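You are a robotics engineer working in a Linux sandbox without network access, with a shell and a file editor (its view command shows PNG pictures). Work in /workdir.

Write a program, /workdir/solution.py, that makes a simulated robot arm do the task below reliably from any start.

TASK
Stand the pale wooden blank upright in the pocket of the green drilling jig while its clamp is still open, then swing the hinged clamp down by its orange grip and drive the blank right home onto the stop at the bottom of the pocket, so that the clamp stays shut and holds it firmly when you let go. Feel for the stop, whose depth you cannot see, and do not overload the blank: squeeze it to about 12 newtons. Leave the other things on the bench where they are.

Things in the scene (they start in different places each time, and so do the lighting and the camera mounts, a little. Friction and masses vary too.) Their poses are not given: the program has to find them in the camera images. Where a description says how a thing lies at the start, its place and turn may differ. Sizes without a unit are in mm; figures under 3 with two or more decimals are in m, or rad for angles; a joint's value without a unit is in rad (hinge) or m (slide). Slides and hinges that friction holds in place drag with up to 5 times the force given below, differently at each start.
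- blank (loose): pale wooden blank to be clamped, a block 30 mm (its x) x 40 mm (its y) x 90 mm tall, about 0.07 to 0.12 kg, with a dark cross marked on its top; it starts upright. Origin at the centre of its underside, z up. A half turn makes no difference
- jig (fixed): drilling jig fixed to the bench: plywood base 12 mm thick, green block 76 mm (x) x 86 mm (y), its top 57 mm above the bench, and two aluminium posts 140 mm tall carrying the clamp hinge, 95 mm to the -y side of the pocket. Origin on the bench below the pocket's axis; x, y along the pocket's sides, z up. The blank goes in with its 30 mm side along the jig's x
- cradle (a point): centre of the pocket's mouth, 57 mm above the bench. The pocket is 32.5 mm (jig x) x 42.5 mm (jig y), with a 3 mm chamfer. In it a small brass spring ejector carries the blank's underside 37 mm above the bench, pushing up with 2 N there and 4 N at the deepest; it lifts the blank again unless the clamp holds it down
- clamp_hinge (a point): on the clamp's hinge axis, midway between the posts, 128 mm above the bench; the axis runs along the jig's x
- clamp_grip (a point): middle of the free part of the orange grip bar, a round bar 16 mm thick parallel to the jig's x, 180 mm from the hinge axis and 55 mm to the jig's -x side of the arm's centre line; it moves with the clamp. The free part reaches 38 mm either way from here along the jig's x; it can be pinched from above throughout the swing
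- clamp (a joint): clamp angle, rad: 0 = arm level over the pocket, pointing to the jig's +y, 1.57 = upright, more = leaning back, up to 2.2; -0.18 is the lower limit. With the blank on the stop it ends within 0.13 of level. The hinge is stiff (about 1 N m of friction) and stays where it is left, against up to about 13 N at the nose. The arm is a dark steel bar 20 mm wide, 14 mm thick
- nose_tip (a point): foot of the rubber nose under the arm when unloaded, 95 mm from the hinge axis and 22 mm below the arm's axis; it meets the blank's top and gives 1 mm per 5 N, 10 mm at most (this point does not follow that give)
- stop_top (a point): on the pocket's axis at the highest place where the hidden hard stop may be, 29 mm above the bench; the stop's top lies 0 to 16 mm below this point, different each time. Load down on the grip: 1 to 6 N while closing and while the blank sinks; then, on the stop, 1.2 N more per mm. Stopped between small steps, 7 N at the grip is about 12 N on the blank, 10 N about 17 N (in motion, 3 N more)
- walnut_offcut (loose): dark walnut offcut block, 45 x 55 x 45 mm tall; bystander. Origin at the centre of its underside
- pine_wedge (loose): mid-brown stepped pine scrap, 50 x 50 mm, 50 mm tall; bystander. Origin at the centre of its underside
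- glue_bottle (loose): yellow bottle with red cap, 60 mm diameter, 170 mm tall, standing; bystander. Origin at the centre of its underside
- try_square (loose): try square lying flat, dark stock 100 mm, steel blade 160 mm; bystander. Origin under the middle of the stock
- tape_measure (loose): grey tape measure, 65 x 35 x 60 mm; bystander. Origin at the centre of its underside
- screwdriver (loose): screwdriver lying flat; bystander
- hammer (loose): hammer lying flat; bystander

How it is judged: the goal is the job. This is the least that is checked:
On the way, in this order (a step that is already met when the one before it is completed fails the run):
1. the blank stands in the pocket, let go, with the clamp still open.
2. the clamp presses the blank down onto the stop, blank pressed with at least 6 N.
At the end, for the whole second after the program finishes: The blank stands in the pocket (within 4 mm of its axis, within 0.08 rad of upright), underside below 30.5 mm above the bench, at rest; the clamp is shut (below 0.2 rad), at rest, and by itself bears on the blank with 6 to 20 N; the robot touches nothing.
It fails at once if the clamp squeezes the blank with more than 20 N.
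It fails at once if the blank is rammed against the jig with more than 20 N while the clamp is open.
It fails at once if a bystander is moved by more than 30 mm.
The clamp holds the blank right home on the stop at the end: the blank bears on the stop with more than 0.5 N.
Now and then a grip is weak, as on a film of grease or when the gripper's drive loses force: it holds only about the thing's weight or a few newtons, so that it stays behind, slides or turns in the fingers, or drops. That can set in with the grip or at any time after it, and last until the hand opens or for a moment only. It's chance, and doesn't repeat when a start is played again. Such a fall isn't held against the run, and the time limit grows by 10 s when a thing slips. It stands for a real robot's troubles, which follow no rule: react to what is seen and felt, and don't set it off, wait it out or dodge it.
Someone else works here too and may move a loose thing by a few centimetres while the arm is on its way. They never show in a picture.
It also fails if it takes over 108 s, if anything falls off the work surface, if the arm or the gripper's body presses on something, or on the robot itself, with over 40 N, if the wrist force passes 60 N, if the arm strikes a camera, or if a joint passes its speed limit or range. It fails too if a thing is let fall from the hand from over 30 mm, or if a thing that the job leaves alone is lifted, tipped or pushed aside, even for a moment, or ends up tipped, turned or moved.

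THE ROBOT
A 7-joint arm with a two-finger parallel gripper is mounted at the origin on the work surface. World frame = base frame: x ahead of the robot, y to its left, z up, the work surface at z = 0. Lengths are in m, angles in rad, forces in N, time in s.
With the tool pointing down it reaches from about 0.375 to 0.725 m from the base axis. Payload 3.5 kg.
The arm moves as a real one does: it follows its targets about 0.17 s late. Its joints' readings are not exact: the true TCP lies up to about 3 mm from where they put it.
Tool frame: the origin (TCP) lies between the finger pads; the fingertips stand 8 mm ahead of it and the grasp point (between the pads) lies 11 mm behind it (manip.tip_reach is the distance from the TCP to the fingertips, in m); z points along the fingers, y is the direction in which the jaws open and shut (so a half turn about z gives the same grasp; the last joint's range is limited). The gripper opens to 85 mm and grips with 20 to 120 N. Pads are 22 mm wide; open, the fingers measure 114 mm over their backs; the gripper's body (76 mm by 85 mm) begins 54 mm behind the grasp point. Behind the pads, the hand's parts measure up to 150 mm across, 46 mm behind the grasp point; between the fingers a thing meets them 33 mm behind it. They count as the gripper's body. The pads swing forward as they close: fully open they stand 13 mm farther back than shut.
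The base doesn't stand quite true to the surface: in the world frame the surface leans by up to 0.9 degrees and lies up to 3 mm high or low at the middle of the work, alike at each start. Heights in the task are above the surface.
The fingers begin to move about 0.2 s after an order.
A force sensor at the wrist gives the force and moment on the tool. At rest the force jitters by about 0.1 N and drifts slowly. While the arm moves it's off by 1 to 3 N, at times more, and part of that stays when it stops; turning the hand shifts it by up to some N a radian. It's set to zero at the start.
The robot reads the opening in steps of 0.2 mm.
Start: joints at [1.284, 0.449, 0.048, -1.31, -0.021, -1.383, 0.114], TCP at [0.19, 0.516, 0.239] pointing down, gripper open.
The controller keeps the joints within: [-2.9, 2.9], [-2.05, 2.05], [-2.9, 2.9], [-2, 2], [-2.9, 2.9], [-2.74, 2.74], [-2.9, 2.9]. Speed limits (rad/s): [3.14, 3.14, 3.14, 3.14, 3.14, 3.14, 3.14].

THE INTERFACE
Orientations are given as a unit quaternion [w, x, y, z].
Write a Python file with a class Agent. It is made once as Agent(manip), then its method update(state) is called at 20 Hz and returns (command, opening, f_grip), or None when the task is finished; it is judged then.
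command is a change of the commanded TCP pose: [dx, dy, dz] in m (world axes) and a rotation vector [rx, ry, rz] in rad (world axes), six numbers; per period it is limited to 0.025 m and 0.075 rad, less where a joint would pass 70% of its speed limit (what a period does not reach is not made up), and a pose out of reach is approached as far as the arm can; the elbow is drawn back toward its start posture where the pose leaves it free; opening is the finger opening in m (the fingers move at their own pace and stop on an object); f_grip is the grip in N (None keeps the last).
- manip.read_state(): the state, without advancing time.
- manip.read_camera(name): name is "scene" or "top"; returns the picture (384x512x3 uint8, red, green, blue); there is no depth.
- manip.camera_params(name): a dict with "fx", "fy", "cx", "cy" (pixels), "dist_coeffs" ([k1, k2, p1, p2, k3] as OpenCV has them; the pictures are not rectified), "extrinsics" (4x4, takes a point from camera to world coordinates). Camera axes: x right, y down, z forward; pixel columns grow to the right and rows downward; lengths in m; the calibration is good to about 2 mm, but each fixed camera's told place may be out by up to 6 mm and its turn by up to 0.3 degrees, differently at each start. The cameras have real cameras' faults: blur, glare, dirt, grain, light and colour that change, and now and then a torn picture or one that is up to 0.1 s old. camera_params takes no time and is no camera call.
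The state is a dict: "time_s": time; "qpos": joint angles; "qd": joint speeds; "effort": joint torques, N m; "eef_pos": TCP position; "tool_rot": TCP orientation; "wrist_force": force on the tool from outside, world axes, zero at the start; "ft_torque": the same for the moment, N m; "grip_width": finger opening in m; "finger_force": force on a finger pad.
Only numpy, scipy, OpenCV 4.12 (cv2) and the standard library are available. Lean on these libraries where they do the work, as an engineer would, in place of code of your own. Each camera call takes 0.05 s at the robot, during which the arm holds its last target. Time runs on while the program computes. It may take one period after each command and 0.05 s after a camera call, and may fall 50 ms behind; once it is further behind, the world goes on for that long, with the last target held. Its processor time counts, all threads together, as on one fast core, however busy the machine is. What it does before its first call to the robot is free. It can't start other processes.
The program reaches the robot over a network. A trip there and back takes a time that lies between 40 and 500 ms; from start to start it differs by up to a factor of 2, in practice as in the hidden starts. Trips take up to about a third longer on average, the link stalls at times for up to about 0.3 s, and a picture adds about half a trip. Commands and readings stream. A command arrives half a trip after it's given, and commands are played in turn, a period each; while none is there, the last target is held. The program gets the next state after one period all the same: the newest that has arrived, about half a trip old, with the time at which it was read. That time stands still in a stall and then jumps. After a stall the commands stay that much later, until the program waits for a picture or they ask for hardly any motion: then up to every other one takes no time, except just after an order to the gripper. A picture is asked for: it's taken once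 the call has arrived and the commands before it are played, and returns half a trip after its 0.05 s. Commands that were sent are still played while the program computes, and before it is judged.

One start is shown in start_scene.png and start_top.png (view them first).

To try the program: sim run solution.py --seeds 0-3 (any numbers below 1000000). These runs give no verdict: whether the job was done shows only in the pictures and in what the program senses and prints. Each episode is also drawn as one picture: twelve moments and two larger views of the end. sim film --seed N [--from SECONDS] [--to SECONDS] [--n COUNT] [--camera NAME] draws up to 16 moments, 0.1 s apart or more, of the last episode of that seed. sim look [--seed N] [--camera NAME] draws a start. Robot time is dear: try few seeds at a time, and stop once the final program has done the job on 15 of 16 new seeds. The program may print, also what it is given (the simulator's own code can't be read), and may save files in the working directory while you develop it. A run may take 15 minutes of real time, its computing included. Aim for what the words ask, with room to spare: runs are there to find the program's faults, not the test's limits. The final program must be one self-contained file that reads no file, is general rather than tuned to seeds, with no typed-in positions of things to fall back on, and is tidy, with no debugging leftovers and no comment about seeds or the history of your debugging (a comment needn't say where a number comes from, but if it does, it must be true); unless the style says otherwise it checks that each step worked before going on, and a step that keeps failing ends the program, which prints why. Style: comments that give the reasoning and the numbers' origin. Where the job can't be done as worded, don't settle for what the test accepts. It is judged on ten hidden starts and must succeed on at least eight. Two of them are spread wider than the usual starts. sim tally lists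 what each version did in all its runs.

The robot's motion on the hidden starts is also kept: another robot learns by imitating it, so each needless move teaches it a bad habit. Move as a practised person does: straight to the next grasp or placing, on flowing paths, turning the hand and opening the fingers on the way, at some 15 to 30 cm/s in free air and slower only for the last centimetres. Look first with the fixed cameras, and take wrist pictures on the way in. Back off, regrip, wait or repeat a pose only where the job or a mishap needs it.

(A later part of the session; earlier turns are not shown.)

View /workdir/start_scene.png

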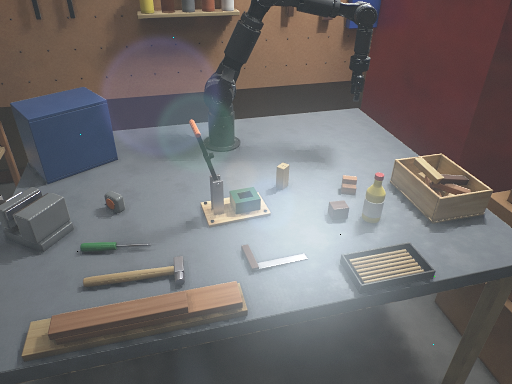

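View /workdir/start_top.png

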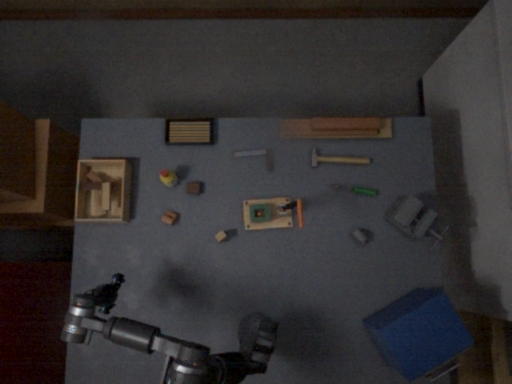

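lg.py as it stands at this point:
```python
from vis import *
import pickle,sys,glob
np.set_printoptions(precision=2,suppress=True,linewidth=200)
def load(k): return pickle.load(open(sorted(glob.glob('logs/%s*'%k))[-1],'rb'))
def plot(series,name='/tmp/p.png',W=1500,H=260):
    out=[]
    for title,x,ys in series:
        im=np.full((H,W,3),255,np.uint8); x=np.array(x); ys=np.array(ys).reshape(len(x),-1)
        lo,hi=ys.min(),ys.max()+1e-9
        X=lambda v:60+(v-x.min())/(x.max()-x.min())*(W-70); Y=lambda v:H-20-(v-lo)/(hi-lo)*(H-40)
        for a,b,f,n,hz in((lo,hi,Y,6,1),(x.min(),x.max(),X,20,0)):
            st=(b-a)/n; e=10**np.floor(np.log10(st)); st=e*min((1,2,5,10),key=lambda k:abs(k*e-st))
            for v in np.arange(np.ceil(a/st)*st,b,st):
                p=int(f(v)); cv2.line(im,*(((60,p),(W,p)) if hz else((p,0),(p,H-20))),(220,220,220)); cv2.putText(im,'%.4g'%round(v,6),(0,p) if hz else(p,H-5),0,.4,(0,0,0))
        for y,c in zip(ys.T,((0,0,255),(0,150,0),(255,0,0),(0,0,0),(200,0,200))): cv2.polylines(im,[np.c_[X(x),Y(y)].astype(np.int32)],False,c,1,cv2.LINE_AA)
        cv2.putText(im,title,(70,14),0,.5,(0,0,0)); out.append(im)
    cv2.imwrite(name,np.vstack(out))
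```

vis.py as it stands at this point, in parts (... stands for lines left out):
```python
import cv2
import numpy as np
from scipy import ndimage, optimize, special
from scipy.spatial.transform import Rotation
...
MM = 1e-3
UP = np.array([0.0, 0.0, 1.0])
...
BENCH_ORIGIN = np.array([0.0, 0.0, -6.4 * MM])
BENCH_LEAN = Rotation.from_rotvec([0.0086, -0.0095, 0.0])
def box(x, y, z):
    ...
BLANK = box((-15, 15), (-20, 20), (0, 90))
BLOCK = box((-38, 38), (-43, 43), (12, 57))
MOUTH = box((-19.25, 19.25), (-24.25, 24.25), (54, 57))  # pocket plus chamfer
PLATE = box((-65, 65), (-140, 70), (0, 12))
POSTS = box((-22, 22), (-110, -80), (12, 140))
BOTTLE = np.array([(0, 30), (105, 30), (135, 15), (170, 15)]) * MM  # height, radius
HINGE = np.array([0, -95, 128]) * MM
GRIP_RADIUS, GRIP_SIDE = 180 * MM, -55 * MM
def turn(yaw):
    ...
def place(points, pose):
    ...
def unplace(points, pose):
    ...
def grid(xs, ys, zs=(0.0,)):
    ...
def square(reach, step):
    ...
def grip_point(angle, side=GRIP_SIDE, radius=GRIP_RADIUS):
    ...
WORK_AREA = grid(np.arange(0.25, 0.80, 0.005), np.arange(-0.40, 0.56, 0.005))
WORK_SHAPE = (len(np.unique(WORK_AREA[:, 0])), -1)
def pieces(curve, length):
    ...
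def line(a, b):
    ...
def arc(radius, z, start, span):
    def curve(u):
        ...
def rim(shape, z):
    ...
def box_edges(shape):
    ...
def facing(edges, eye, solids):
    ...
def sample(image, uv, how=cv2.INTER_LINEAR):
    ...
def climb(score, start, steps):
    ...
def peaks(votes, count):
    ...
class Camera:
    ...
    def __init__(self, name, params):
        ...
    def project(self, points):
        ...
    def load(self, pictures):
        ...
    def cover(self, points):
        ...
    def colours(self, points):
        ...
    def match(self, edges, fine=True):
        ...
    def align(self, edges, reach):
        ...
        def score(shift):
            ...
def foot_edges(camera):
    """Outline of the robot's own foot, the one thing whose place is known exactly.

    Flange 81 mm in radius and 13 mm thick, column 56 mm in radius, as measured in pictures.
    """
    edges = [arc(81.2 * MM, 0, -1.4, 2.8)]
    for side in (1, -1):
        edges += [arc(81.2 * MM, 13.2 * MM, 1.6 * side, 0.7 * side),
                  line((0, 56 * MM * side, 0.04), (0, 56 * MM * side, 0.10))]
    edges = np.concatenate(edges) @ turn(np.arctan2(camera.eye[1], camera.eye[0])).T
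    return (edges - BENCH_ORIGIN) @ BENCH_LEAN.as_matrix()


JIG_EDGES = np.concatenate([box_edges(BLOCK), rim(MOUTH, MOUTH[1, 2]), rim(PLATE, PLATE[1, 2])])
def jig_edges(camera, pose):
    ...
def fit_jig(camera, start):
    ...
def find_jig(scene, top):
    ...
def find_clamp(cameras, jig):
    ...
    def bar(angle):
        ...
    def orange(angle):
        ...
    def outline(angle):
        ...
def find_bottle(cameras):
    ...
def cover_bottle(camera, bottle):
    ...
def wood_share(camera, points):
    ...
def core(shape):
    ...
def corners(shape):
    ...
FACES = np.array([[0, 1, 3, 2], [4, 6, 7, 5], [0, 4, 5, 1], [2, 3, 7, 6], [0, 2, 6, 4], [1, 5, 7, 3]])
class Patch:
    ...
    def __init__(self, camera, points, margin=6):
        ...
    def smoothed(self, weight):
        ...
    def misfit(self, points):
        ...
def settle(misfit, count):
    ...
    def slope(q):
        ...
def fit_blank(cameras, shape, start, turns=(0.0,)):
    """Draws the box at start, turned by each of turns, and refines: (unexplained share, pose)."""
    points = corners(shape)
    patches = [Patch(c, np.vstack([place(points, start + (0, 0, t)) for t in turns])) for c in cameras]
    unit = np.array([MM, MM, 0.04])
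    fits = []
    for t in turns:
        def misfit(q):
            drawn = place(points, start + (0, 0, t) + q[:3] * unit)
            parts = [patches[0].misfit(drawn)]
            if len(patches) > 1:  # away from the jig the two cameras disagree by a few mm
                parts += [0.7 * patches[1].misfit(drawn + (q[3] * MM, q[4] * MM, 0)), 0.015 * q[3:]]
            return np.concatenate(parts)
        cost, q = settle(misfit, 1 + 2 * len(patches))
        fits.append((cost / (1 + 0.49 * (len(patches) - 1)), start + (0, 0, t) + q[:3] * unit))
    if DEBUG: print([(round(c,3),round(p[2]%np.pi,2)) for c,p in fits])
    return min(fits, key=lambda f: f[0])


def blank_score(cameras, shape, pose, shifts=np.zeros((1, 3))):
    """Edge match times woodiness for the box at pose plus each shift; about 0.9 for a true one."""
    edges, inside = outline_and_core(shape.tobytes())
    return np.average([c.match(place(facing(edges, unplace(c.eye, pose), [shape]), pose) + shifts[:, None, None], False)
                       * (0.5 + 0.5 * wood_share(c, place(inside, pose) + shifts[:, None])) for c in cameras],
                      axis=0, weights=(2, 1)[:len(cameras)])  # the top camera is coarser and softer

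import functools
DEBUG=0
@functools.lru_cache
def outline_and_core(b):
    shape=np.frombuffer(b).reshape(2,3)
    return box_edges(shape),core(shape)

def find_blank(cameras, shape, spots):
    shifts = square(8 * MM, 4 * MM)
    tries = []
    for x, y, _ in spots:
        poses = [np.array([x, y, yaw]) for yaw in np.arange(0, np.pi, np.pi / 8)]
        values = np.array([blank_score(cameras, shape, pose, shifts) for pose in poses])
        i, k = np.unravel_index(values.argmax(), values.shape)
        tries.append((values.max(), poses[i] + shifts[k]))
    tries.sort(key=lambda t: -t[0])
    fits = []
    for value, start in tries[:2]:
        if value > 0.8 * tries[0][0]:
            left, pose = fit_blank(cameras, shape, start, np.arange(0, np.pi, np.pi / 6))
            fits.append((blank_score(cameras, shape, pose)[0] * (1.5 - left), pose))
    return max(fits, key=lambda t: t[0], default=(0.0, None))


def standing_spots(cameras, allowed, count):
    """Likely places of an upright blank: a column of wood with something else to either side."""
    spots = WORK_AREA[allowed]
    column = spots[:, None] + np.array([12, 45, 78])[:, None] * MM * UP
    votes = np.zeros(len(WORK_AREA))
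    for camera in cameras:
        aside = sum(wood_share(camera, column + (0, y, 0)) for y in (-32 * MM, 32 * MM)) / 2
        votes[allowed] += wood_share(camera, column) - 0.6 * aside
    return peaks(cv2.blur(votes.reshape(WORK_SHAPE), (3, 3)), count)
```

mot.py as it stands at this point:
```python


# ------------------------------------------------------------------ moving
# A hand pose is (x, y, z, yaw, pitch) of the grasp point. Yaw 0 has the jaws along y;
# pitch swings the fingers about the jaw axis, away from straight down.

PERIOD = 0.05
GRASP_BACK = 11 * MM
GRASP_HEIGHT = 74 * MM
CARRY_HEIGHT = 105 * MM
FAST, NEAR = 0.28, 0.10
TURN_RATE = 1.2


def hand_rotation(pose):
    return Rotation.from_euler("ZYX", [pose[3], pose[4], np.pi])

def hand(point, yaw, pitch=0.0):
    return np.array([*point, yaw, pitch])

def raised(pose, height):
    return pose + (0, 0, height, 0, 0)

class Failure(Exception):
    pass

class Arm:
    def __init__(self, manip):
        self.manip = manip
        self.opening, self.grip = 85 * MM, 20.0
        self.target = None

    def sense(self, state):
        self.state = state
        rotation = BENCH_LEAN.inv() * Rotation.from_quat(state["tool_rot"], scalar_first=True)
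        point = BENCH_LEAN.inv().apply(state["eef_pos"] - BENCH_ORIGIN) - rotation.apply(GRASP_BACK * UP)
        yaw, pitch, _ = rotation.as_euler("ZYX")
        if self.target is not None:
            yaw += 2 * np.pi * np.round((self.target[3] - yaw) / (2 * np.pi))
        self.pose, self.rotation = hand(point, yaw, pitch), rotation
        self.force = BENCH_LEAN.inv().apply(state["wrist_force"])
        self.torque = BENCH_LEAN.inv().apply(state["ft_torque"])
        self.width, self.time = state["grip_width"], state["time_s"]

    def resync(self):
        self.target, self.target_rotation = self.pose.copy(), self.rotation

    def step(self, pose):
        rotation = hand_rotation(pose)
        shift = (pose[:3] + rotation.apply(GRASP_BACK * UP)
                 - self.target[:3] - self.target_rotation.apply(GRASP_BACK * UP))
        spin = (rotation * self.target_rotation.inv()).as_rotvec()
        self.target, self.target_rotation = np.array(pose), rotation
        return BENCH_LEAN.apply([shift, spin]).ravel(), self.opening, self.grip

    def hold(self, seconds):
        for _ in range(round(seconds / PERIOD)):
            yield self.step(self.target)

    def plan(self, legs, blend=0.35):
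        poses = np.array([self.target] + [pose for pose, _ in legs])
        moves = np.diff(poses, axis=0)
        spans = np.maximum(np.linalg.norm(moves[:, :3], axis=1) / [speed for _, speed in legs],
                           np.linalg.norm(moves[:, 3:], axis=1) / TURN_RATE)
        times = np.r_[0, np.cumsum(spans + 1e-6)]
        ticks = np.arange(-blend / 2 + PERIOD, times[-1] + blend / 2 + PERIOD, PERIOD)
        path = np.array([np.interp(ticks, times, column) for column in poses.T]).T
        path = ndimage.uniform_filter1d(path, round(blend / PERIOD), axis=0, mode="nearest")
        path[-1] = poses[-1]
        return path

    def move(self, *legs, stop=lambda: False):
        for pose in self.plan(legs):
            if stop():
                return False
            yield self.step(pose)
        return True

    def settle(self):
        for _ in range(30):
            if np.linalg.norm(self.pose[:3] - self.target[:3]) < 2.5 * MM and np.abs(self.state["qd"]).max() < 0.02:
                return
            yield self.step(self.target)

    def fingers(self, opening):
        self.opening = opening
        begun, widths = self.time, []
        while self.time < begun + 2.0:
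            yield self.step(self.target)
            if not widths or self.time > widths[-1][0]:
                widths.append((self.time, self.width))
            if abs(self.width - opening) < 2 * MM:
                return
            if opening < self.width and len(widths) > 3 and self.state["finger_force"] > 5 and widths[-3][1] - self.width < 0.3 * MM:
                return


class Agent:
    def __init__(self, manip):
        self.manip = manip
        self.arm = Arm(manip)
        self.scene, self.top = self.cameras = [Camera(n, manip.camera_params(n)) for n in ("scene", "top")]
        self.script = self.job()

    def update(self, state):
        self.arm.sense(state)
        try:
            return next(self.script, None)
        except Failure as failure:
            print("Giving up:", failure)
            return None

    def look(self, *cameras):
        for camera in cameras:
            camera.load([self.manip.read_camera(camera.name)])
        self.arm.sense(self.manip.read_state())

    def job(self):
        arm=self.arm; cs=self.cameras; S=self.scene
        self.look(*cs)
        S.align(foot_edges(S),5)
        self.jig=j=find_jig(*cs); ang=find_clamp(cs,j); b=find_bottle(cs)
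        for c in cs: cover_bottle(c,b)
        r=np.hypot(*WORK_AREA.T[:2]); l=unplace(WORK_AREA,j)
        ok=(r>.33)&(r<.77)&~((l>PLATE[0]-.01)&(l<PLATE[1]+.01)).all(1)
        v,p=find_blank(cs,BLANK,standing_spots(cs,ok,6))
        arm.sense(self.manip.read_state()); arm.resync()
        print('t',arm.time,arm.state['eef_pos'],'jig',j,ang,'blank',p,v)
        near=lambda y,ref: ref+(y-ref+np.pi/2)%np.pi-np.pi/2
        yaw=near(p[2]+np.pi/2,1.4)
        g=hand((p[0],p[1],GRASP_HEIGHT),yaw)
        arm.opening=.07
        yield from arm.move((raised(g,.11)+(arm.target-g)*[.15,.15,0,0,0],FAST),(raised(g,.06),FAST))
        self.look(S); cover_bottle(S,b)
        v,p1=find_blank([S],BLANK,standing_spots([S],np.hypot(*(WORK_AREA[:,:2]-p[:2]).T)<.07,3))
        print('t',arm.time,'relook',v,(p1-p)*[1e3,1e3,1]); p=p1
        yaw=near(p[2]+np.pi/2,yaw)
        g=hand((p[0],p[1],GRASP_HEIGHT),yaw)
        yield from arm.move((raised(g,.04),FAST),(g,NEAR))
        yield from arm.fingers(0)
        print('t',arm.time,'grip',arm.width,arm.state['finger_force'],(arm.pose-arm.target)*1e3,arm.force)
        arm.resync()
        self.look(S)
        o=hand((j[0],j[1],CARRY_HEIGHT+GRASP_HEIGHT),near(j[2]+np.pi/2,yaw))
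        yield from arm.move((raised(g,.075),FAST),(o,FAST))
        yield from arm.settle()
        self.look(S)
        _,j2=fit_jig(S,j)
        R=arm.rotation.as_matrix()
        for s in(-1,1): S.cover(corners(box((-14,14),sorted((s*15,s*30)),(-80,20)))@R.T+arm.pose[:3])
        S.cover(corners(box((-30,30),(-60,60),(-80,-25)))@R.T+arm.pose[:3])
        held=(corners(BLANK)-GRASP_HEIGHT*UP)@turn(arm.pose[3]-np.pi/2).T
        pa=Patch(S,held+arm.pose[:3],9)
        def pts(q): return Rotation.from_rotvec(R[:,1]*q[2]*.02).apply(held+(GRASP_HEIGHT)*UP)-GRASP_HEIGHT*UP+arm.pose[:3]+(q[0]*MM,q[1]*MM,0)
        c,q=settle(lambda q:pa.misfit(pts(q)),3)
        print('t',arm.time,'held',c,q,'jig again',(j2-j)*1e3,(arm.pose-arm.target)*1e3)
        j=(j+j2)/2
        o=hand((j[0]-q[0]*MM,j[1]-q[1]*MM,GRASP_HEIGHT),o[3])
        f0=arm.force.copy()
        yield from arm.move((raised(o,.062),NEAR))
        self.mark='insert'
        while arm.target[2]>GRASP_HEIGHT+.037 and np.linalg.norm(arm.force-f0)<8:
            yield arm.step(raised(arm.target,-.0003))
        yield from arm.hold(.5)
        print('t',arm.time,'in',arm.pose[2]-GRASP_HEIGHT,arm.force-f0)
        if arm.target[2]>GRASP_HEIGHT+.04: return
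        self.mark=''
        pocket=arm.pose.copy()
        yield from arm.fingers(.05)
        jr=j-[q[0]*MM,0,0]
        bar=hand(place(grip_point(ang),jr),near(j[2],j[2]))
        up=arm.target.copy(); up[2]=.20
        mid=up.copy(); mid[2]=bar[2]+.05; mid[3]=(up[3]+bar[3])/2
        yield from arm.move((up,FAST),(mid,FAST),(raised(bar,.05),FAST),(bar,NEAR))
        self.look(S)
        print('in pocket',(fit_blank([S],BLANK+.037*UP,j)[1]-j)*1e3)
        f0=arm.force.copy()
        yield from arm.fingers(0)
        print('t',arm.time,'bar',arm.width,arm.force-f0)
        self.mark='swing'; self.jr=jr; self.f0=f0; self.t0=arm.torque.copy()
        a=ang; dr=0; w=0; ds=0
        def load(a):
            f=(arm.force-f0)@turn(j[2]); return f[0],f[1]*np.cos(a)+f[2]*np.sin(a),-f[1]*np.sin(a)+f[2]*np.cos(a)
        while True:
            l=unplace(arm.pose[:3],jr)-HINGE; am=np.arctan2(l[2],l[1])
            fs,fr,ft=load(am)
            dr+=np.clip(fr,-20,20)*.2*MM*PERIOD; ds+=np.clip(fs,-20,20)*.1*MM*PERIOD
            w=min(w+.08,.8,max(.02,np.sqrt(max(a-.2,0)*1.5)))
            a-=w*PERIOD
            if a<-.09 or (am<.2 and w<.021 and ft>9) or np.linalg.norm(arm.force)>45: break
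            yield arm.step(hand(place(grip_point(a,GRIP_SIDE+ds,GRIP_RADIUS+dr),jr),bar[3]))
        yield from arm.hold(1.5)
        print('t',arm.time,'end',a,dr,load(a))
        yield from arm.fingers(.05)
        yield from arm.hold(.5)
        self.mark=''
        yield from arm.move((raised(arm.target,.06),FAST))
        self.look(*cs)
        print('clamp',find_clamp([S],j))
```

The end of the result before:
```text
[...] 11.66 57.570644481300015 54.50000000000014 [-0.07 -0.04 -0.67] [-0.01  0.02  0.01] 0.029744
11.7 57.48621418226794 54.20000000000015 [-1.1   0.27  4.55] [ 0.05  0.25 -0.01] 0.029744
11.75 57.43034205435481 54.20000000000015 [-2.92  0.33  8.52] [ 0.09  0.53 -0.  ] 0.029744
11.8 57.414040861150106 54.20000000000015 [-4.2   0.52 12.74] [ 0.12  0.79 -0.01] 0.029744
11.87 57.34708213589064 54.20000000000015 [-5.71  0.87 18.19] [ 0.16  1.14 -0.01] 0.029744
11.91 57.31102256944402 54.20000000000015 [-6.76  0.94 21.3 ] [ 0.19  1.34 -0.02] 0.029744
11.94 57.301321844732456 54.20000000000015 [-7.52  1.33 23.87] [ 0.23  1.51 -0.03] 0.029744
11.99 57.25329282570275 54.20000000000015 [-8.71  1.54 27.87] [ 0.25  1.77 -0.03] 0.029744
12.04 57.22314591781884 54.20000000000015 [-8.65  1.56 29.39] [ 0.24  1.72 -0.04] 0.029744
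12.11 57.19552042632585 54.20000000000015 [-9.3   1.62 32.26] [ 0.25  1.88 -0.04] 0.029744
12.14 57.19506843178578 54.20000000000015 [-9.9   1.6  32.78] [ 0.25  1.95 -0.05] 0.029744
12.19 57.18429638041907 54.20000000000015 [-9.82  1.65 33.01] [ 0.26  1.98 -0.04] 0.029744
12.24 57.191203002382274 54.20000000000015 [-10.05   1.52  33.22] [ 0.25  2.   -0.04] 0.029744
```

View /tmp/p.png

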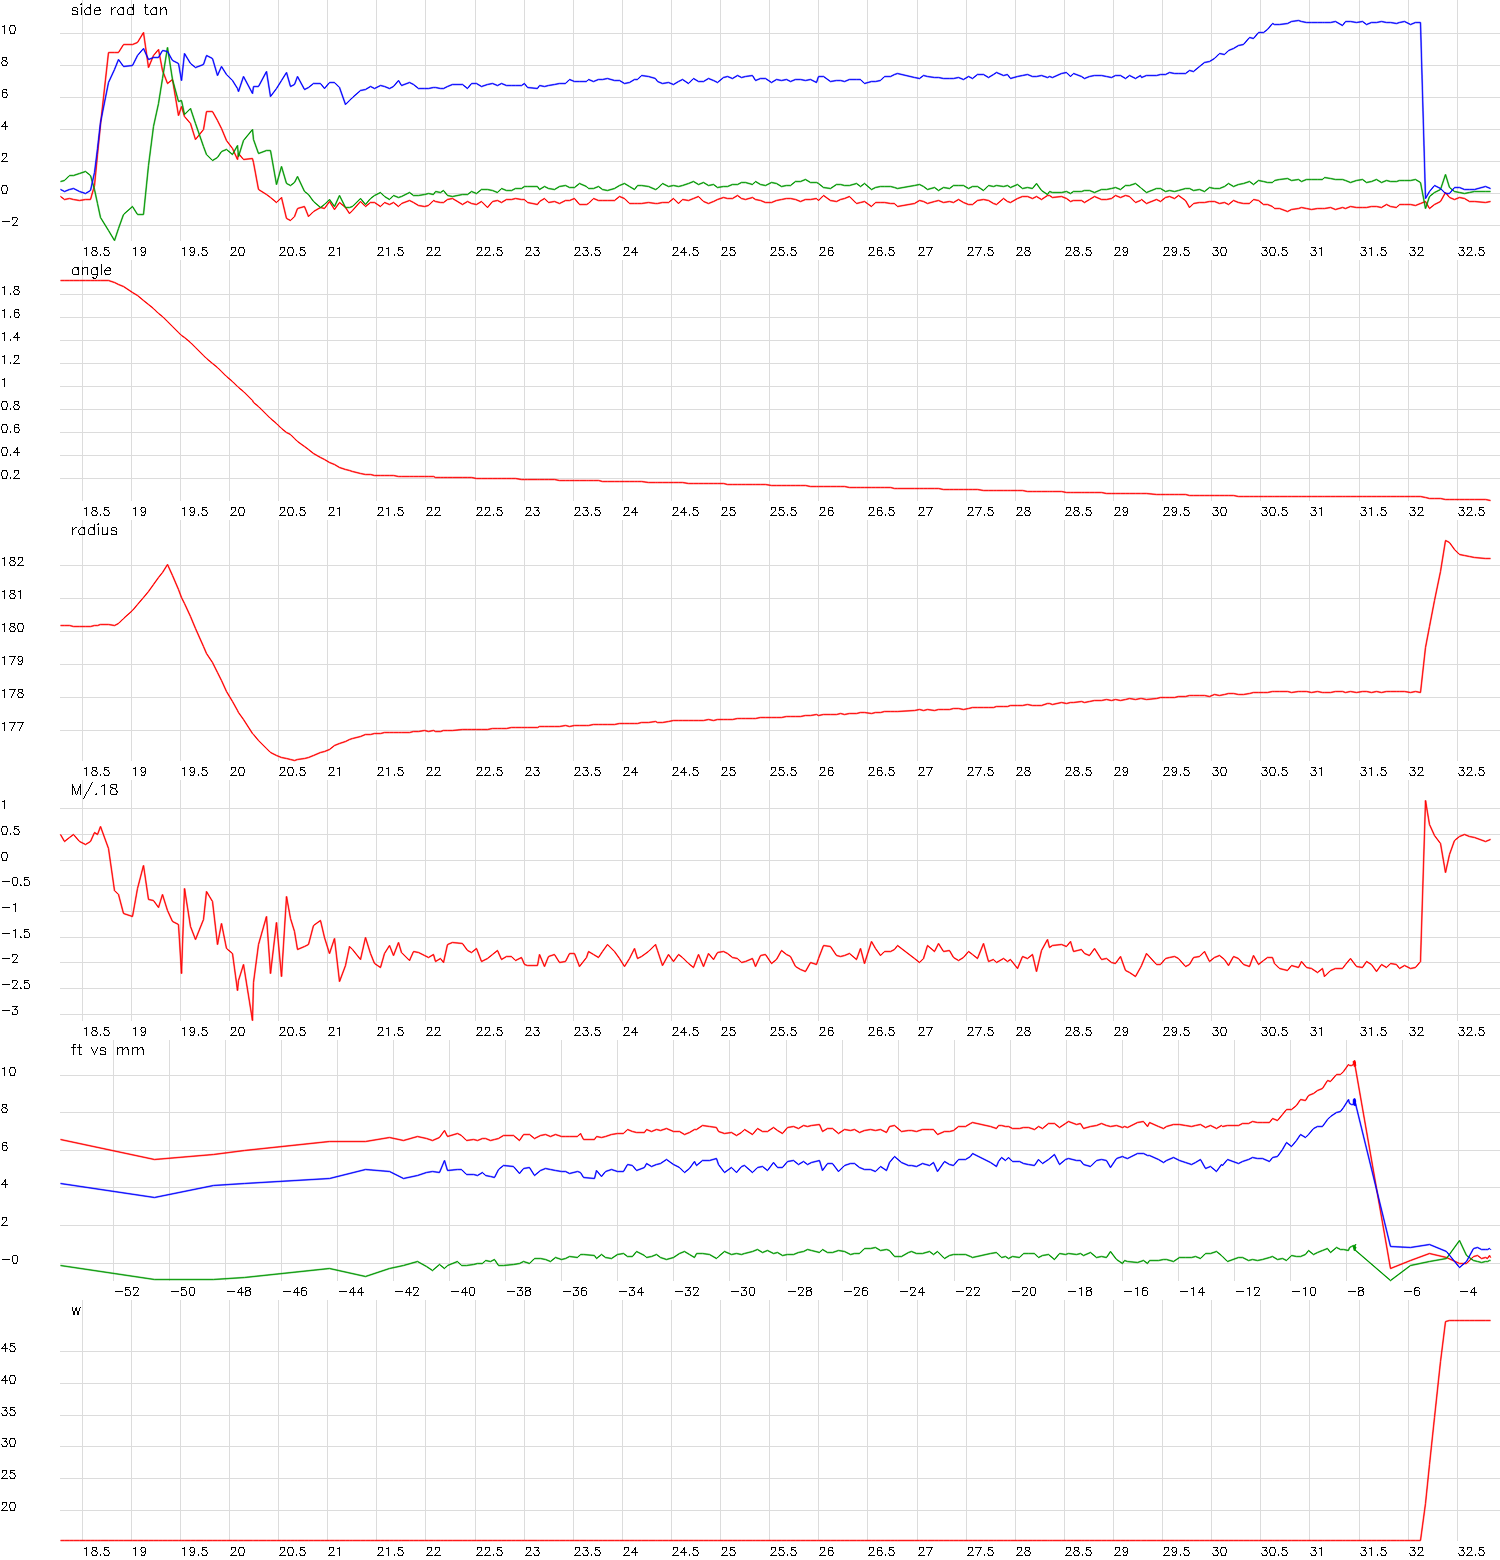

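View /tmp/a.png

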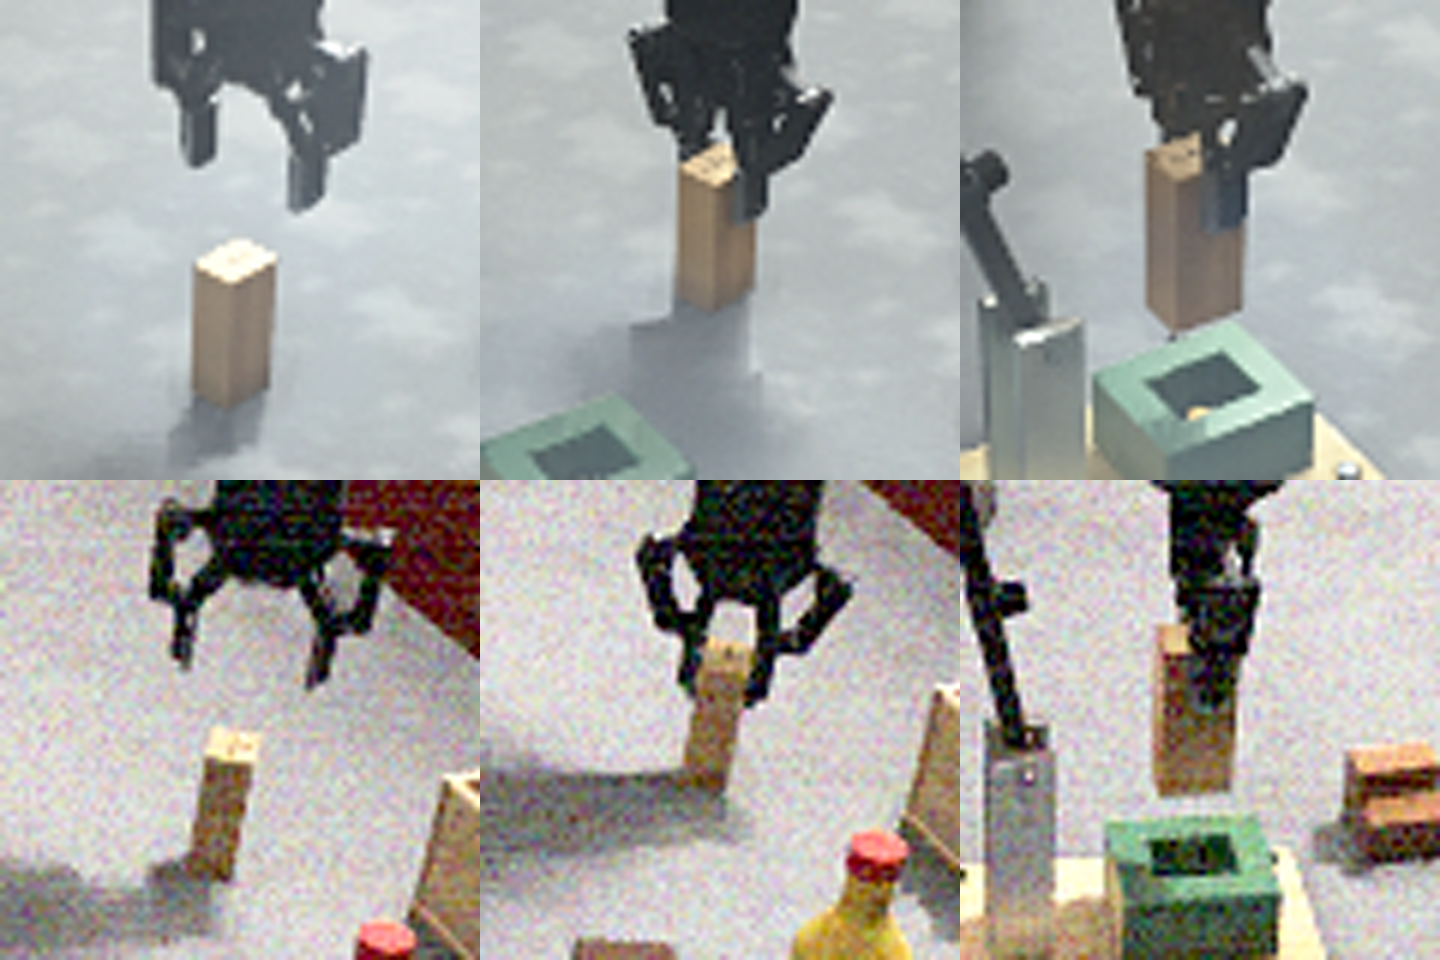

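```bash
cd /workdir; cat > a2.py <<'E'
from lg import *
from scipy.spatial.transform import Rotation
def pose(st):
    r=BENCH_LEAN.inv()*Rotation.from_quat(st['tool_rot'],scalar_first=True); return BENCH_LEAN.inv().apply(st['eef_pos']-BENCH_ORIGIN)-r.apply(.011*UP),r.as_matrix()
def show(c,im,pts,ctr,w=30,k=10):
    o=np.round(c.project(np.array(ctr))).astype(int)-w
    t=cv2.resize(np.ascontiguousarray(im[o[1]:o[1]+2*w,o[0]:o[0]+2*w,::-1]),None,fx=k,fy=k,interpolation=cv2.INTER_CUBIC)
    for p in c.project(pts).reshape(-1,2): cv2.circle(t,tuple(np.round((p-o+.5)*k-.5).astype(int)),1,(255,0,0),-1)
    return t
if __name__=='__main__':
  ims=[]
  for k in(5637,5638):
    d=load(k); S=Camera('scene',d['cam']['scene']); S.shift=d['shift'][0]; j=d['vars']['jig']
    for n,im,st in d['pics'][3:5]:
        S.load([im]); p,R=pose(st)
        for s in(-1,1): S.cover(corners(box((-14,14),sorted((s*15,s*30)),(-80,20)))@R.T+p)
        S.cover(corners(box((-30,30),(-60,60),(-80,-25)))@R.T+p)
        B=box((-20,20),(-15,15),(-16,74)); pa=Patch(S,corners(B)@R.T+p,9)
        f=lambda q,P:Rotation.from_rotvec(R[:,1]*q[2]*.02).apply(((P-.074*UP)@R.T).reshape(-1,3))+.074*R[:,2]+p+(q[0]*MM,q[1]*MM,0)
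        c,q=settle(lambda q:pa.misfit(f(q,corners(B))),3); print(c,q,[np.round((pa.misfit(f(q+[x,0,0],corners(B)))**2).sum(),3) for x in range(-4,5)])
        ims.append(show(S,(im*(.6+.4*S.clear[...,None])).astype(np.uint8),np.vstack([f(q,box_edges(B)),place(jig_edges(S,j),j).reshape(-1,3)]),p-[0,0,.07],k=9))
  d=load(5637); S=Camera('scene',d['cam']['scene']); S.shift=d['shift'][0]; j=d['vars']['jig']
  for a,n in((.104,-2),(1.92,0)): ims.append(show(S,d['pics'][n][1],place(np.concatenate([line(grip_point(a,-.093),grip_point(a,.01)),line(grip_point(a,.01),grip_point(a,.01,0))]),j),place(grip_point(a,-.02,.1),j),w=45,k=6))
  cv2.imwrite('/tmp/a.png',np.vstack([np.hstack(ims[0:6:2]),np.hstack(ims[1:6:2])]))
E
python3 a2.py
```

View /tmp/a.png

```text
0.6053748469276661 [-5.06 -0.9  -1.32] [np.float32(0.755), np.float32(0.693), np.float32(0.646), np.float32(0.615), np.float32(0.605), np.float32(0.618), np.float32(0.655), np.float32(0.713), np.float32(0.792)]
0.6853973829481904 [-2.35 -4.08 -0.89] [np.float32(0.854), np.float32(0.791), np.float32(0.736), np.float32(0.699), np.float32(0.685), np.float32(0.699), np.float32(0.736), np.float32(0.793), np.float32(0.866)]
0.9140797140280342 [-4.59  3.1   3.6 ] [np.float32(0.958), np.float32(0.939), np.float32(0.925), np.float32(0.917), np.float32(0.914), np.float32(0.917), np.float32(0.925), np.float32(0.938), np.float32(0.958)]
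0.8493857867189697 [-5.9  -2.53 -0.34] [np.float32(0.895), np.float32(0.878), np.float32(0.863), np.float32(0.853), np.float32(0.849), np.float32(0.854), np.float32(0.866), np.float32(0.887), np.float32(0.913)]
```

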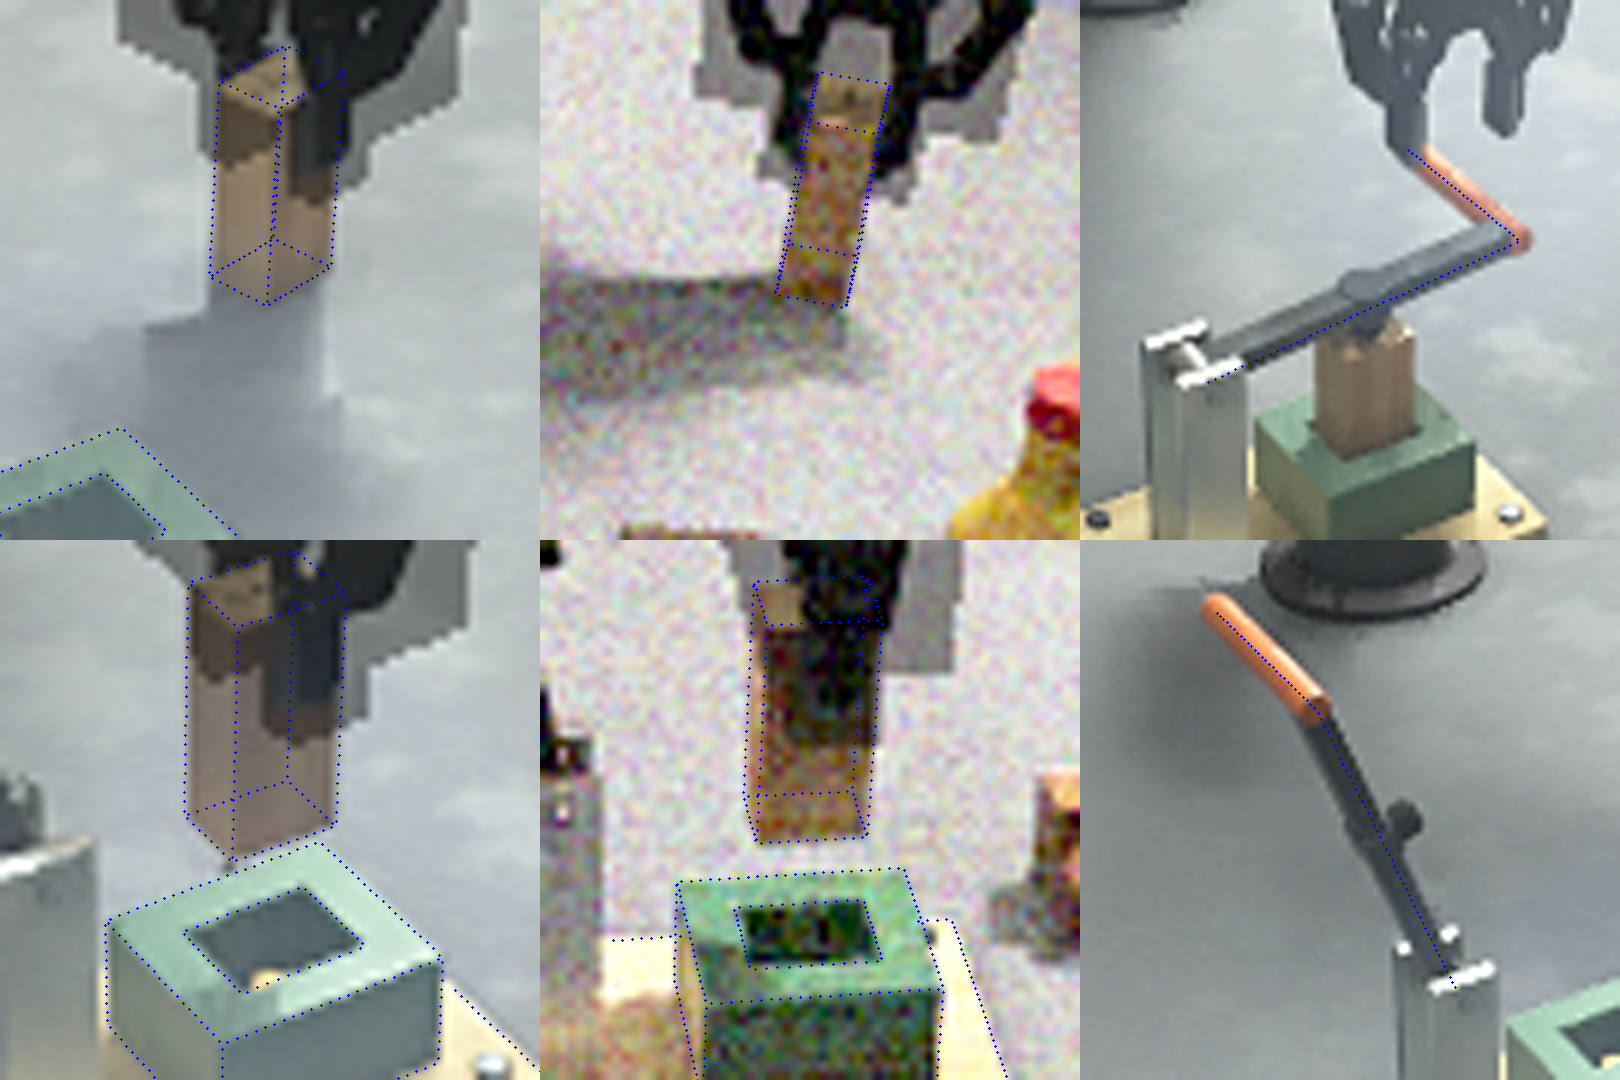

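```bash
cd /workdir; python3 - <<'E'
s=open('vis.py').read()
s=s.replace("    if DEBUG: print([(round(c,3),round(p[2]%np.pi,2)) for c,p in fits])\n","")
s=s.replace('''
import functools
DEBUG=0
@functools.lru_cache
def outline_and_core(b):
    shape=np.frombuffer(b).reshape(2,3)
    return box_edges(shape),core(shape)
''','\n')
i=s.index("def blank_score"); j=s.index("def standing_spots")
s=s[:i]+'''def find_blank(cameras, shape, spots):
    """The best fit of the box near any of the spots: (score, pose).

    The blank scores 0.5 to 1.1, the other things on the bench below 0.3.
    """
    edges, inside = box_edges(shape), core(shape)
    shifts = square(8 * MM, 4 * MM)

    def likeness(pose, shifts):
        """Edge match times woodiness at pose plus each shift; the softer top camera counts half."""
        values = []
        for camera in cameras:
            seen = place(facing(edges, unplace(camera.eye, pose), [shape]), pose)
            wood = wood_share(camera, place(inside, pose) + shifts[:, None])
            values.append(camera.match(seen + shifts[:, None, None], fine=False) * (0.5 + 0.5 * wood))
        return np.average(values, axis=0, weights=(2, 1)[:len(cameras)])

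    tries = []
    for x, y, _ in spots:
        poses = [np.array([x, y, yaw]) for yaw in np.arange(0, np.pi, np.pi / 12)]
        values = np.array([likeness(pose, shifts) for pose in poses])
        i, k = np.unravel_index(values.argmax(), values.shape)
        tries.append((values.max(), poses[i] + shifts[k]))
    tries.sort(key=lambda t: -t[0])
    fits = []
    for value, start in tries[:3]:
        if value > 0.8 * tries[0][0]:
            unexplained, pose = fit_blank(cameras, shape, start, np.arange(0, np.pi, np.pi / 8))
            fits.append((likeness(pose, np.zeros((1, 3)))[0] * (1.5 - unexplained), pose))
    return max(fits, key=lambda t: t[0], default=(0.0, None))


'''+s[j:]
s=s.replace("return (edges - BENCH_ORIGIN) @ BENCH_LEAN.as_matrix()","return (edges - 4 * MM * UP - BENCH_ORIGIN) @ BENCH_LEAN.as_matrix()")
open('vis.py','w').write(s)

s=open('mot.py').read()
s=s.replace('''        self.width, self.time = state["grip_width"], state["time_s"]''','''        self.stale = self.stale + 1 if state["time_s"] <= self.time else 0
        self.width, self.time = state["grip_width"], state["time_s"]''').replace("        self.target = None\n","        self.target = None\n        self.time, self.stale = -1.0, 0\n")
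i=s.index("        arm.resync()\n        self.look(S)\n        o=")
s=s[:i]+'''        o=hand((j[0],j[1],CARRY_HEIGHT+GRASP_HEIGHT),near(j[2]+np.pi/2,yaw))
        self.look(S)
        yield from arm.move((raised(g,.075),FAST),(o,FAST))
        yield from arm.settle()
        qs=[];js=[]
        for k in range(3):
            self.look(S)
            js.append(fit_jig(S,j)[1])
            R=arm.rotation.as_matrix()
            for s in(-1,1): S.cover(corners(box((-14,14),sorted((s*15,s*30)),(-80,20)))@R.T+arm.pose[:3])
            S.cover(corners(box((-30,30),(-60,60),(-80,-25)))@R.T+arm.pose[:3])
            held=(corners(BLANK)-GRASP_HEIGHT*UP)@turn(arm.pose[3]-np.pi/2).T
            pa=Patch(S,held+arm.pose[:3],9)
            def pts(q): return Rotation.from_rotvec(R[:,1]*q[2]*.02).apply(held+(GRASP_HEIGHT)*UP)-GRASP_HEIGHT*UP+arm.pose[:3]+(q[0]*MM,q[1]*MM,0)
            c,q=settle(lambda q:pa.misfit(pts(q)),3); qs.append(q)
            print('held %.2f'%c,q,'jig again',(js[-1]-j)*1e3,(arm.pose-arm.target)*1e3)
        j=np.mean(js,0); q=np.mean(qs,0)
        o=hand((j[0]-q[0]*MM,j[1]-q[1]*MM,GRASP_HEIGHT),o[3]); self.aim=o
        f0=arm.force.copy(); t0=arm.torque.copy()
        yield from arm.move((raised(o,.060),NEAR))
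        self.mark='insert'
        while arm.target[2]>GRASP_HEIGHT+.045:
            f=arm.force-f0; z=arm.pose[2]-GRASP_HEIGHT
            if f[2]>4:
                t=arm.torque-t0; r=np.array([(-.232*f[0]-t[1])/f[2],(t[0]-.232*f[1])/f[2],0])@turn(j[2])
                print('touch z %.1f'%(z*1e3),f,r*1e3)
                tg=arm.target.copy(); tg[2]=arm.pose[2]+.001; yield arm.step(tg); yield from arm.hold(.3)
                tg[:3]-=turn(j[2])@np.clip(r/[.015,.02,1],-1,1)*2*MM
                yield arm.step(tg); yield from arm.hold(.5)
                if arm.time>30: return
                continue
            v=.0025 if z>.0535 else .012
            tg=arm.target.copy(); tg[2]-=v*PERIOD*(arm.stale<2)
            tg[:2]+=np.sign(f[:2])*np.maximum(np.abs(f[:2])-1.2,0)*.3*MM*PERIOD
            yield arm.step(tg)
        yield from arm.hold(.6)
        print('t',arm.time,'in',arm.force-f0,(arm.target-o)[:2]*1e3)
        self.mark='walls'; c0=arm.target.copy(); W=[]
        for ax in turn(j[2]).T[:2]:
            for sg in(1,-1):
                while (arm.force-f0)@ax*sg>-2.5 and np.linalg.norm(arm.target[:2]-c0[:2])<.006:
                    yield arm.step(arm.target+np.r_[ax*sg*.0025*PERIOD,0,0]); last=(arm.pose[:3]-o[:3])@ax
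                W.append(last*1e3); yield arm.step(c0); yield from arm.hold(.6)
        self.walls=W=np.array(W); print('walls',W,'true-aim',W.reshape(2,2).mean(1))
'''
open('mot.py','w').write(s)
E
cat vis.py mot.py wrap.py > dev.py; sim run dev.py --seeds 1,3,5,7,9,11
```

```text
seed 1: ran (26.75 s, 0.57 s of it while the program computed)
  peaks (forces smoothed over 0.04 s; joint_speed as a share of its limit): {'wrist_N': 22.63, 'joint_speed': 0.42}
  printed:
    log 7459_152650
    t 1.0167 [0.189 0.516 0.238] jig [ 0.64  -0.002  0.274] 1.9199999999999988 blank [0.439 0.14  0.529] 1.0393521663281982
    t 3.4083 relook 0.6555487162524298 [ 0.704 -0.11   0.015]
    t 5.1167 grip 0.02992 25.047082006931305 [ 1.174  0.411  1.296 -0.397 -3.278] [0.546 1.033 2.997]
    held 0.66 [-0.275 -0.669  0.081] jig again [0.176 0.32  0.647] [ 1.312  0.449  1.182  1.246 -3.004]
    held 0.65 [-0.192 -0.743 -0.105] jig again [ 0.317  0.31  -0.101] [ 1.349  0.45   1.2    1.216 -2.946]
    held 0.64 [-0.227 -0.711 -0.091] jig again [0.148 0.273 0.897] [ 1.362  0.468  1.183  1.246 -2.954]
    touch z 52.0 [-1.915  0.25   6.051] [18.994 -3.741  0.   ]
    t 16.7833 in [-0.139 -0.078 -0.11 ] [-2.027 -0.182]
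    walls [ 0.435 -2.569  1.068 -1.862] true-aim [-1.067 -0.397]
seed 3: stopped at 16.40 s: the program stopped with an error, or used up its computing time (16.4 s, 0.56 s of it while the program computed)
  peaks (forces smoothed over 0.04 s; joint_speed as a share of its limit): {'wrist_N': 41.74, 'joint_speed': 0.5}; upsets: ['blank was moved 25 mm at 2.1 s']
  printed:
    Traceback (most recent call last):
      File "/workdir/dev.py", line 648, in update
        try: r=super().update(st)
               ~~~~~~~~~~~~~~^^^^
      File "/workdir/dev.py", line 551, in update
        return next(self.script, None)
      File "/workdir/dev.py", line 627, in job
        W.append(last*1e3); yield arm.step(c0); yield from arm.hold(.6)
                 ^^^^
    UnboundLocalError: cannot access local variable 'last' where it is not associated with a value
    log 7461_154201
    t 0.9333 [0.189 0.516 0.238] jig [ 0.605 -0.057  0.051] 1.9679999999999989 blank [0.535 0.417 1.284] 0.9278843627652789
    t 3.3667 relook 0.9701909368815026 [-12.693  21.57   -0.002]
    t 5.225 grip 0.029744 24.40061330795288 [ 1.371 -0.706  0.505 -0.237 -3.818] [-0.572 -0.328 -1.236]
    held 0.69 [-1.221  0.802 -0.953] jig again [ 0.014  0.083 -3.101] [ 1.379  0.432  1.193  1.166 -2.913]
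    held 0.70 [-1.274  0.769 -0.956] jig again [0. 0. 0.] [ 1.389  0.472  1.193  1.199 -2.934]
    held 0.69 [-1.22   0.78  -0.929] jig again [-0.004  0.115 -2.053] [ 1.391  0.477  1.198  1.239 -2.933]
    t 16.3 in [-12.043   3.43   40.804] [0. 0.]
seed 5: ran (32.83 s, 0.68 s of it while the program computed)
  peaks (forces smoothed over 0.04 s; joint_speed as a share of its limit): {'wrist_N': 21.78, 'joint_speed': 0.46}
  printed:
    log 7463_152982
    t 1.275 [0.189 0.516 0.238] jig [ 0.547  0.07  -0.126] 1.7639999999999991 blank [0.393 0.463 4.115] 0.7036690126174489
    t 3.375 relook 0.6612395952618458 [ 0.141  0.388 -0.025]
    t 5.1833 grip 0.029744 24.09700781106949 [ 0.597 -0.713  0.679  1.347 -2.7  ] [-0.174 -0.917  0.003]
    held 0.87 [6.001 0.082 0.386] jig again [ 0.165 -0.178  2.494] [ 1.359  0.452  1.191  1.252 -2.907]
    held 0.86 [ 6.245 -0.183  0.192] jig again [ 0.116 -0.098  1.63 ] [ 1.366  0.49   1.196  1.258 -2.911]
    held 0.86 [6.066 0.164 0.672] jig again [ 0.211 -0.088  3.031] [ 1.348  0.471  1.178  1.238 -2.891]
    touch z 62.3 [-0.809  0.374  4.319] [-19.393  -0.722   0.   ]
    touch z 62.1 [-1.152 -0.337  4.825] [-11.194  28.073   0.   ]
    touch z 62.0 [-1.148  0.279  4.007] [14.019 -5.674  0.   ]
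    t 22.8083 in [ 0.011  0.225 -0.022] [ 1.444 -1.55 ]
    walls [ 4.744  1.765  0.305 -2.807] true-aim [ 3.254 -1.251]
seed 7: ran (33.65 s, 0.75 s of it while the program computed)
  peaks (forces smoothed over 0.04 s; joint_speed as a share of its limit): {'wrist_N': 10.17, 'joint_speed': 0.5}
  printed:
    log 7467_151797
    t 1.0417 [0.189 0.516 0.238] jig [ 0.621 -0.128 -0.169] 1.9879999999999989 blank [0.464 0.317 3.872] 0.874204634288678
    t 3.1667 relook 0.7748372787684947 [-0.677  0.309  0.008]
    t 4.9833 grip 0.029744 24.74710911512375 [ 1.209  0.22   1.142  0.676 -2.747] [-0.518  0.612  3.857]
    held 0.57 [-2.005 -1.775 -0.172] jig again [-0.004 -0.228  5.53 ] [ 1.363  0.434  1.2    1.162 -2.92 ]
    held 0.59 [-1.981 -1.829 -0.132] jig again [-0.023 -0.208  5.771] [ 1.381  0.498  1.201  1.209 -2.955]
    held 0.57 [-2.006 -1.774 -0.162] jig again [-0.001 -0.239  3.877] [ 1.369  0.467  1.203  1.174 -2.897]
    touch z 58.0 [0.058 0.441 4.532] [ 0.929 -4.64   0.   ]
    touch z 58.0 [-0.762  0.193  4.619] [ 9.873 12.664  0.   ]
    touch z 57.9 [-0.128  0.087  4.965] [ 5.88  15.432  0.   ]
    touch z 57.9 [0.729 0.94  5.002] [-0.023 20.855  0.   ]
    touch z 58.0 [0.288 0.658 4.38 ] [-16.977  -9.607   0.   ]
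    touch z 58.0 [-0.403  0.475  4.668] [-14.822 -11.386   0.   ]
    touch z 58.0 [-0.936  0.4    4.567] [ 5.899 -3.279  0.   ]
    touch z 58.0 [0.022 0.628 5.154] [ 3.689 -5.558  0.   ]
    touch z 58.0 [ 0.038 -0.016  5.157] [1.086 2.49  0.   ]
seed 9: stopped at 15.16 s: the program stopped with an error, or used up its computing time (15.16 s, 0.84 s of it while the program computed)
  peaks (forces smoothed over 0.04 s; joint_speed as a share of its limit): {'wrist_N': 44.5, 'joint_speed': 0.54}; upsets: ['blank was moved 22 mm at 2.4 s']
  printed:
    Traceback (most recent call last):
      File "/workdir/dev.py", line 648, in update
        try: r=super().update(st)
               ~~~~~~~~~~~~~~^^^^
      File "/workdir/dev.py", line 551, in update
        return next(self.script, None)
      File "/workdir/dev.py", line 627, in job
        W.append(last*1e3); yield arm.step(c0); yield from arm.hold(.6)
                 ^^^^
    UnboundLocalError: cannot access local variable 'last' where it is not associated with a value
    log 8525_153115
    t 1.1917 [0.189 0.516 0.238] jig [ 0.513 -0.12   0.18 ] 1.7599999999999991 blank [0.367 0.35  3.728] 0.66553861066243
    t 2.8667 relook 0.9433699214183726 [-19.133 -10.593   0.016]
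    t 4.6 grip 0.030448 21.901410900754854 [ 1.276  0.045  0.976  1.01  -2.76 ] [-0.197  0.653  3.451]
    held 0.63 [-2.868 -3.038  0.353] jig again [0. 0. 0.] [ 1.368  0.439  1.191  1.213 -2.911]
    held 0.63 [-2.865 -3.069  0.382] jig again [ 0.036  0.145 -0.223] [ 1.377  0.463  1.19   1.241 -2.933]
    held 0.64 [-2.873 -3.115  0.332] jig again [-0.009 -0.002  1.144] [ 1.395  0.472  1.176  1.296 -2.881]
    t 15.0833 in [-11.694   5.312  43.086] [0. 0.]
seed 11: ran (42.38 s, 0.57 s of it while the program computed)
  peaks (forces smoothed over 0.04 s; joint_speed as a share of its limit): {'wrist_N': 10.8, 'joint_speed': 0.43}
  printed:
    log 8636_151823
    t 1.025 [0.189 0.516 0.238] jig [ 0.416 -0.142 -0.281] 2.0359999999999987 blank [0.494 0.33  1.713] 0.6215077538794377
    t 3.05 relook 1.012287227822832 [-0.277  0.2    0.012]
    t 4.9333 grip 0.02992 22.963150441646576 [ 1.108  0.359 -0.049  2.829 -1.361] [-0.24   0.25  -0.672]
    held 0.64 [-4.258  0.481 -0.572] jig again [-0.057 -0.051 -1.582] [ 1.291  1.24   1.297  2.711 -2.865]
    held 0.62 [-3.711 -0.089 -0.392] jig again [-0.069 -0.104 -1.23 ] [ 1.13   0.252  1.248  0.427 -2.85 ]
    held 0.65 [-3.644 -0.54  -0.395] jig again [-0.087 -0.115  0.642] [ 1.276  0.395  1.208  0.777 -3.07 ]
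    touch z 56.8 [-0.556  0.486  6.019] [-9.986  0.438  0.   ]
    touch z 56.8 [0.038 0.083 5.104] [1.866 9.35  0.   ]
    touch z 56.9 [-0.173 -0.063  4.329] [12.047  7.278  0.   ]
    touch z 56.8 [-0.107  0.181  4.872] [11.294 -2.6    0.   ]
    touch z 56.9 [ 0.1   -0.118  4.218] [-3.521 -7.993  0.   ]
    touch z 56.9 [-0.001  0.071  4.221] [  6.144 -14.399   0.   ]
    touch z 56.8 [-0.136 -0.42   5.305] [ 3.155 11.852  0.   ]
    touch z 56.8 [-0.05   0.592  4.539] [12.808 -2.381  0.   ]
    t 32.9167 in [0.265 0.259 0.12 ] [-4.373  1.104]
    walls [-2.672 -5.168  1.309 -1.28 ] true-aim [-3.92   0.015]
seed 1 drawn, picture: /workdir/pics/film_23_1.png
seed 3 drawn, picture: /workdir/pics/film_23_3.png
seed 5 drawn, picture: /workdir/pics/film_23_5.png
seed 7 drawn, picture: /workdir/pics/film_23_7.png
seed 9 drawn, picture: /workdir/pics/film_23_9.png
seed 11 drawn, picture: /workdir/pics/film_23_11.png
6 run
```

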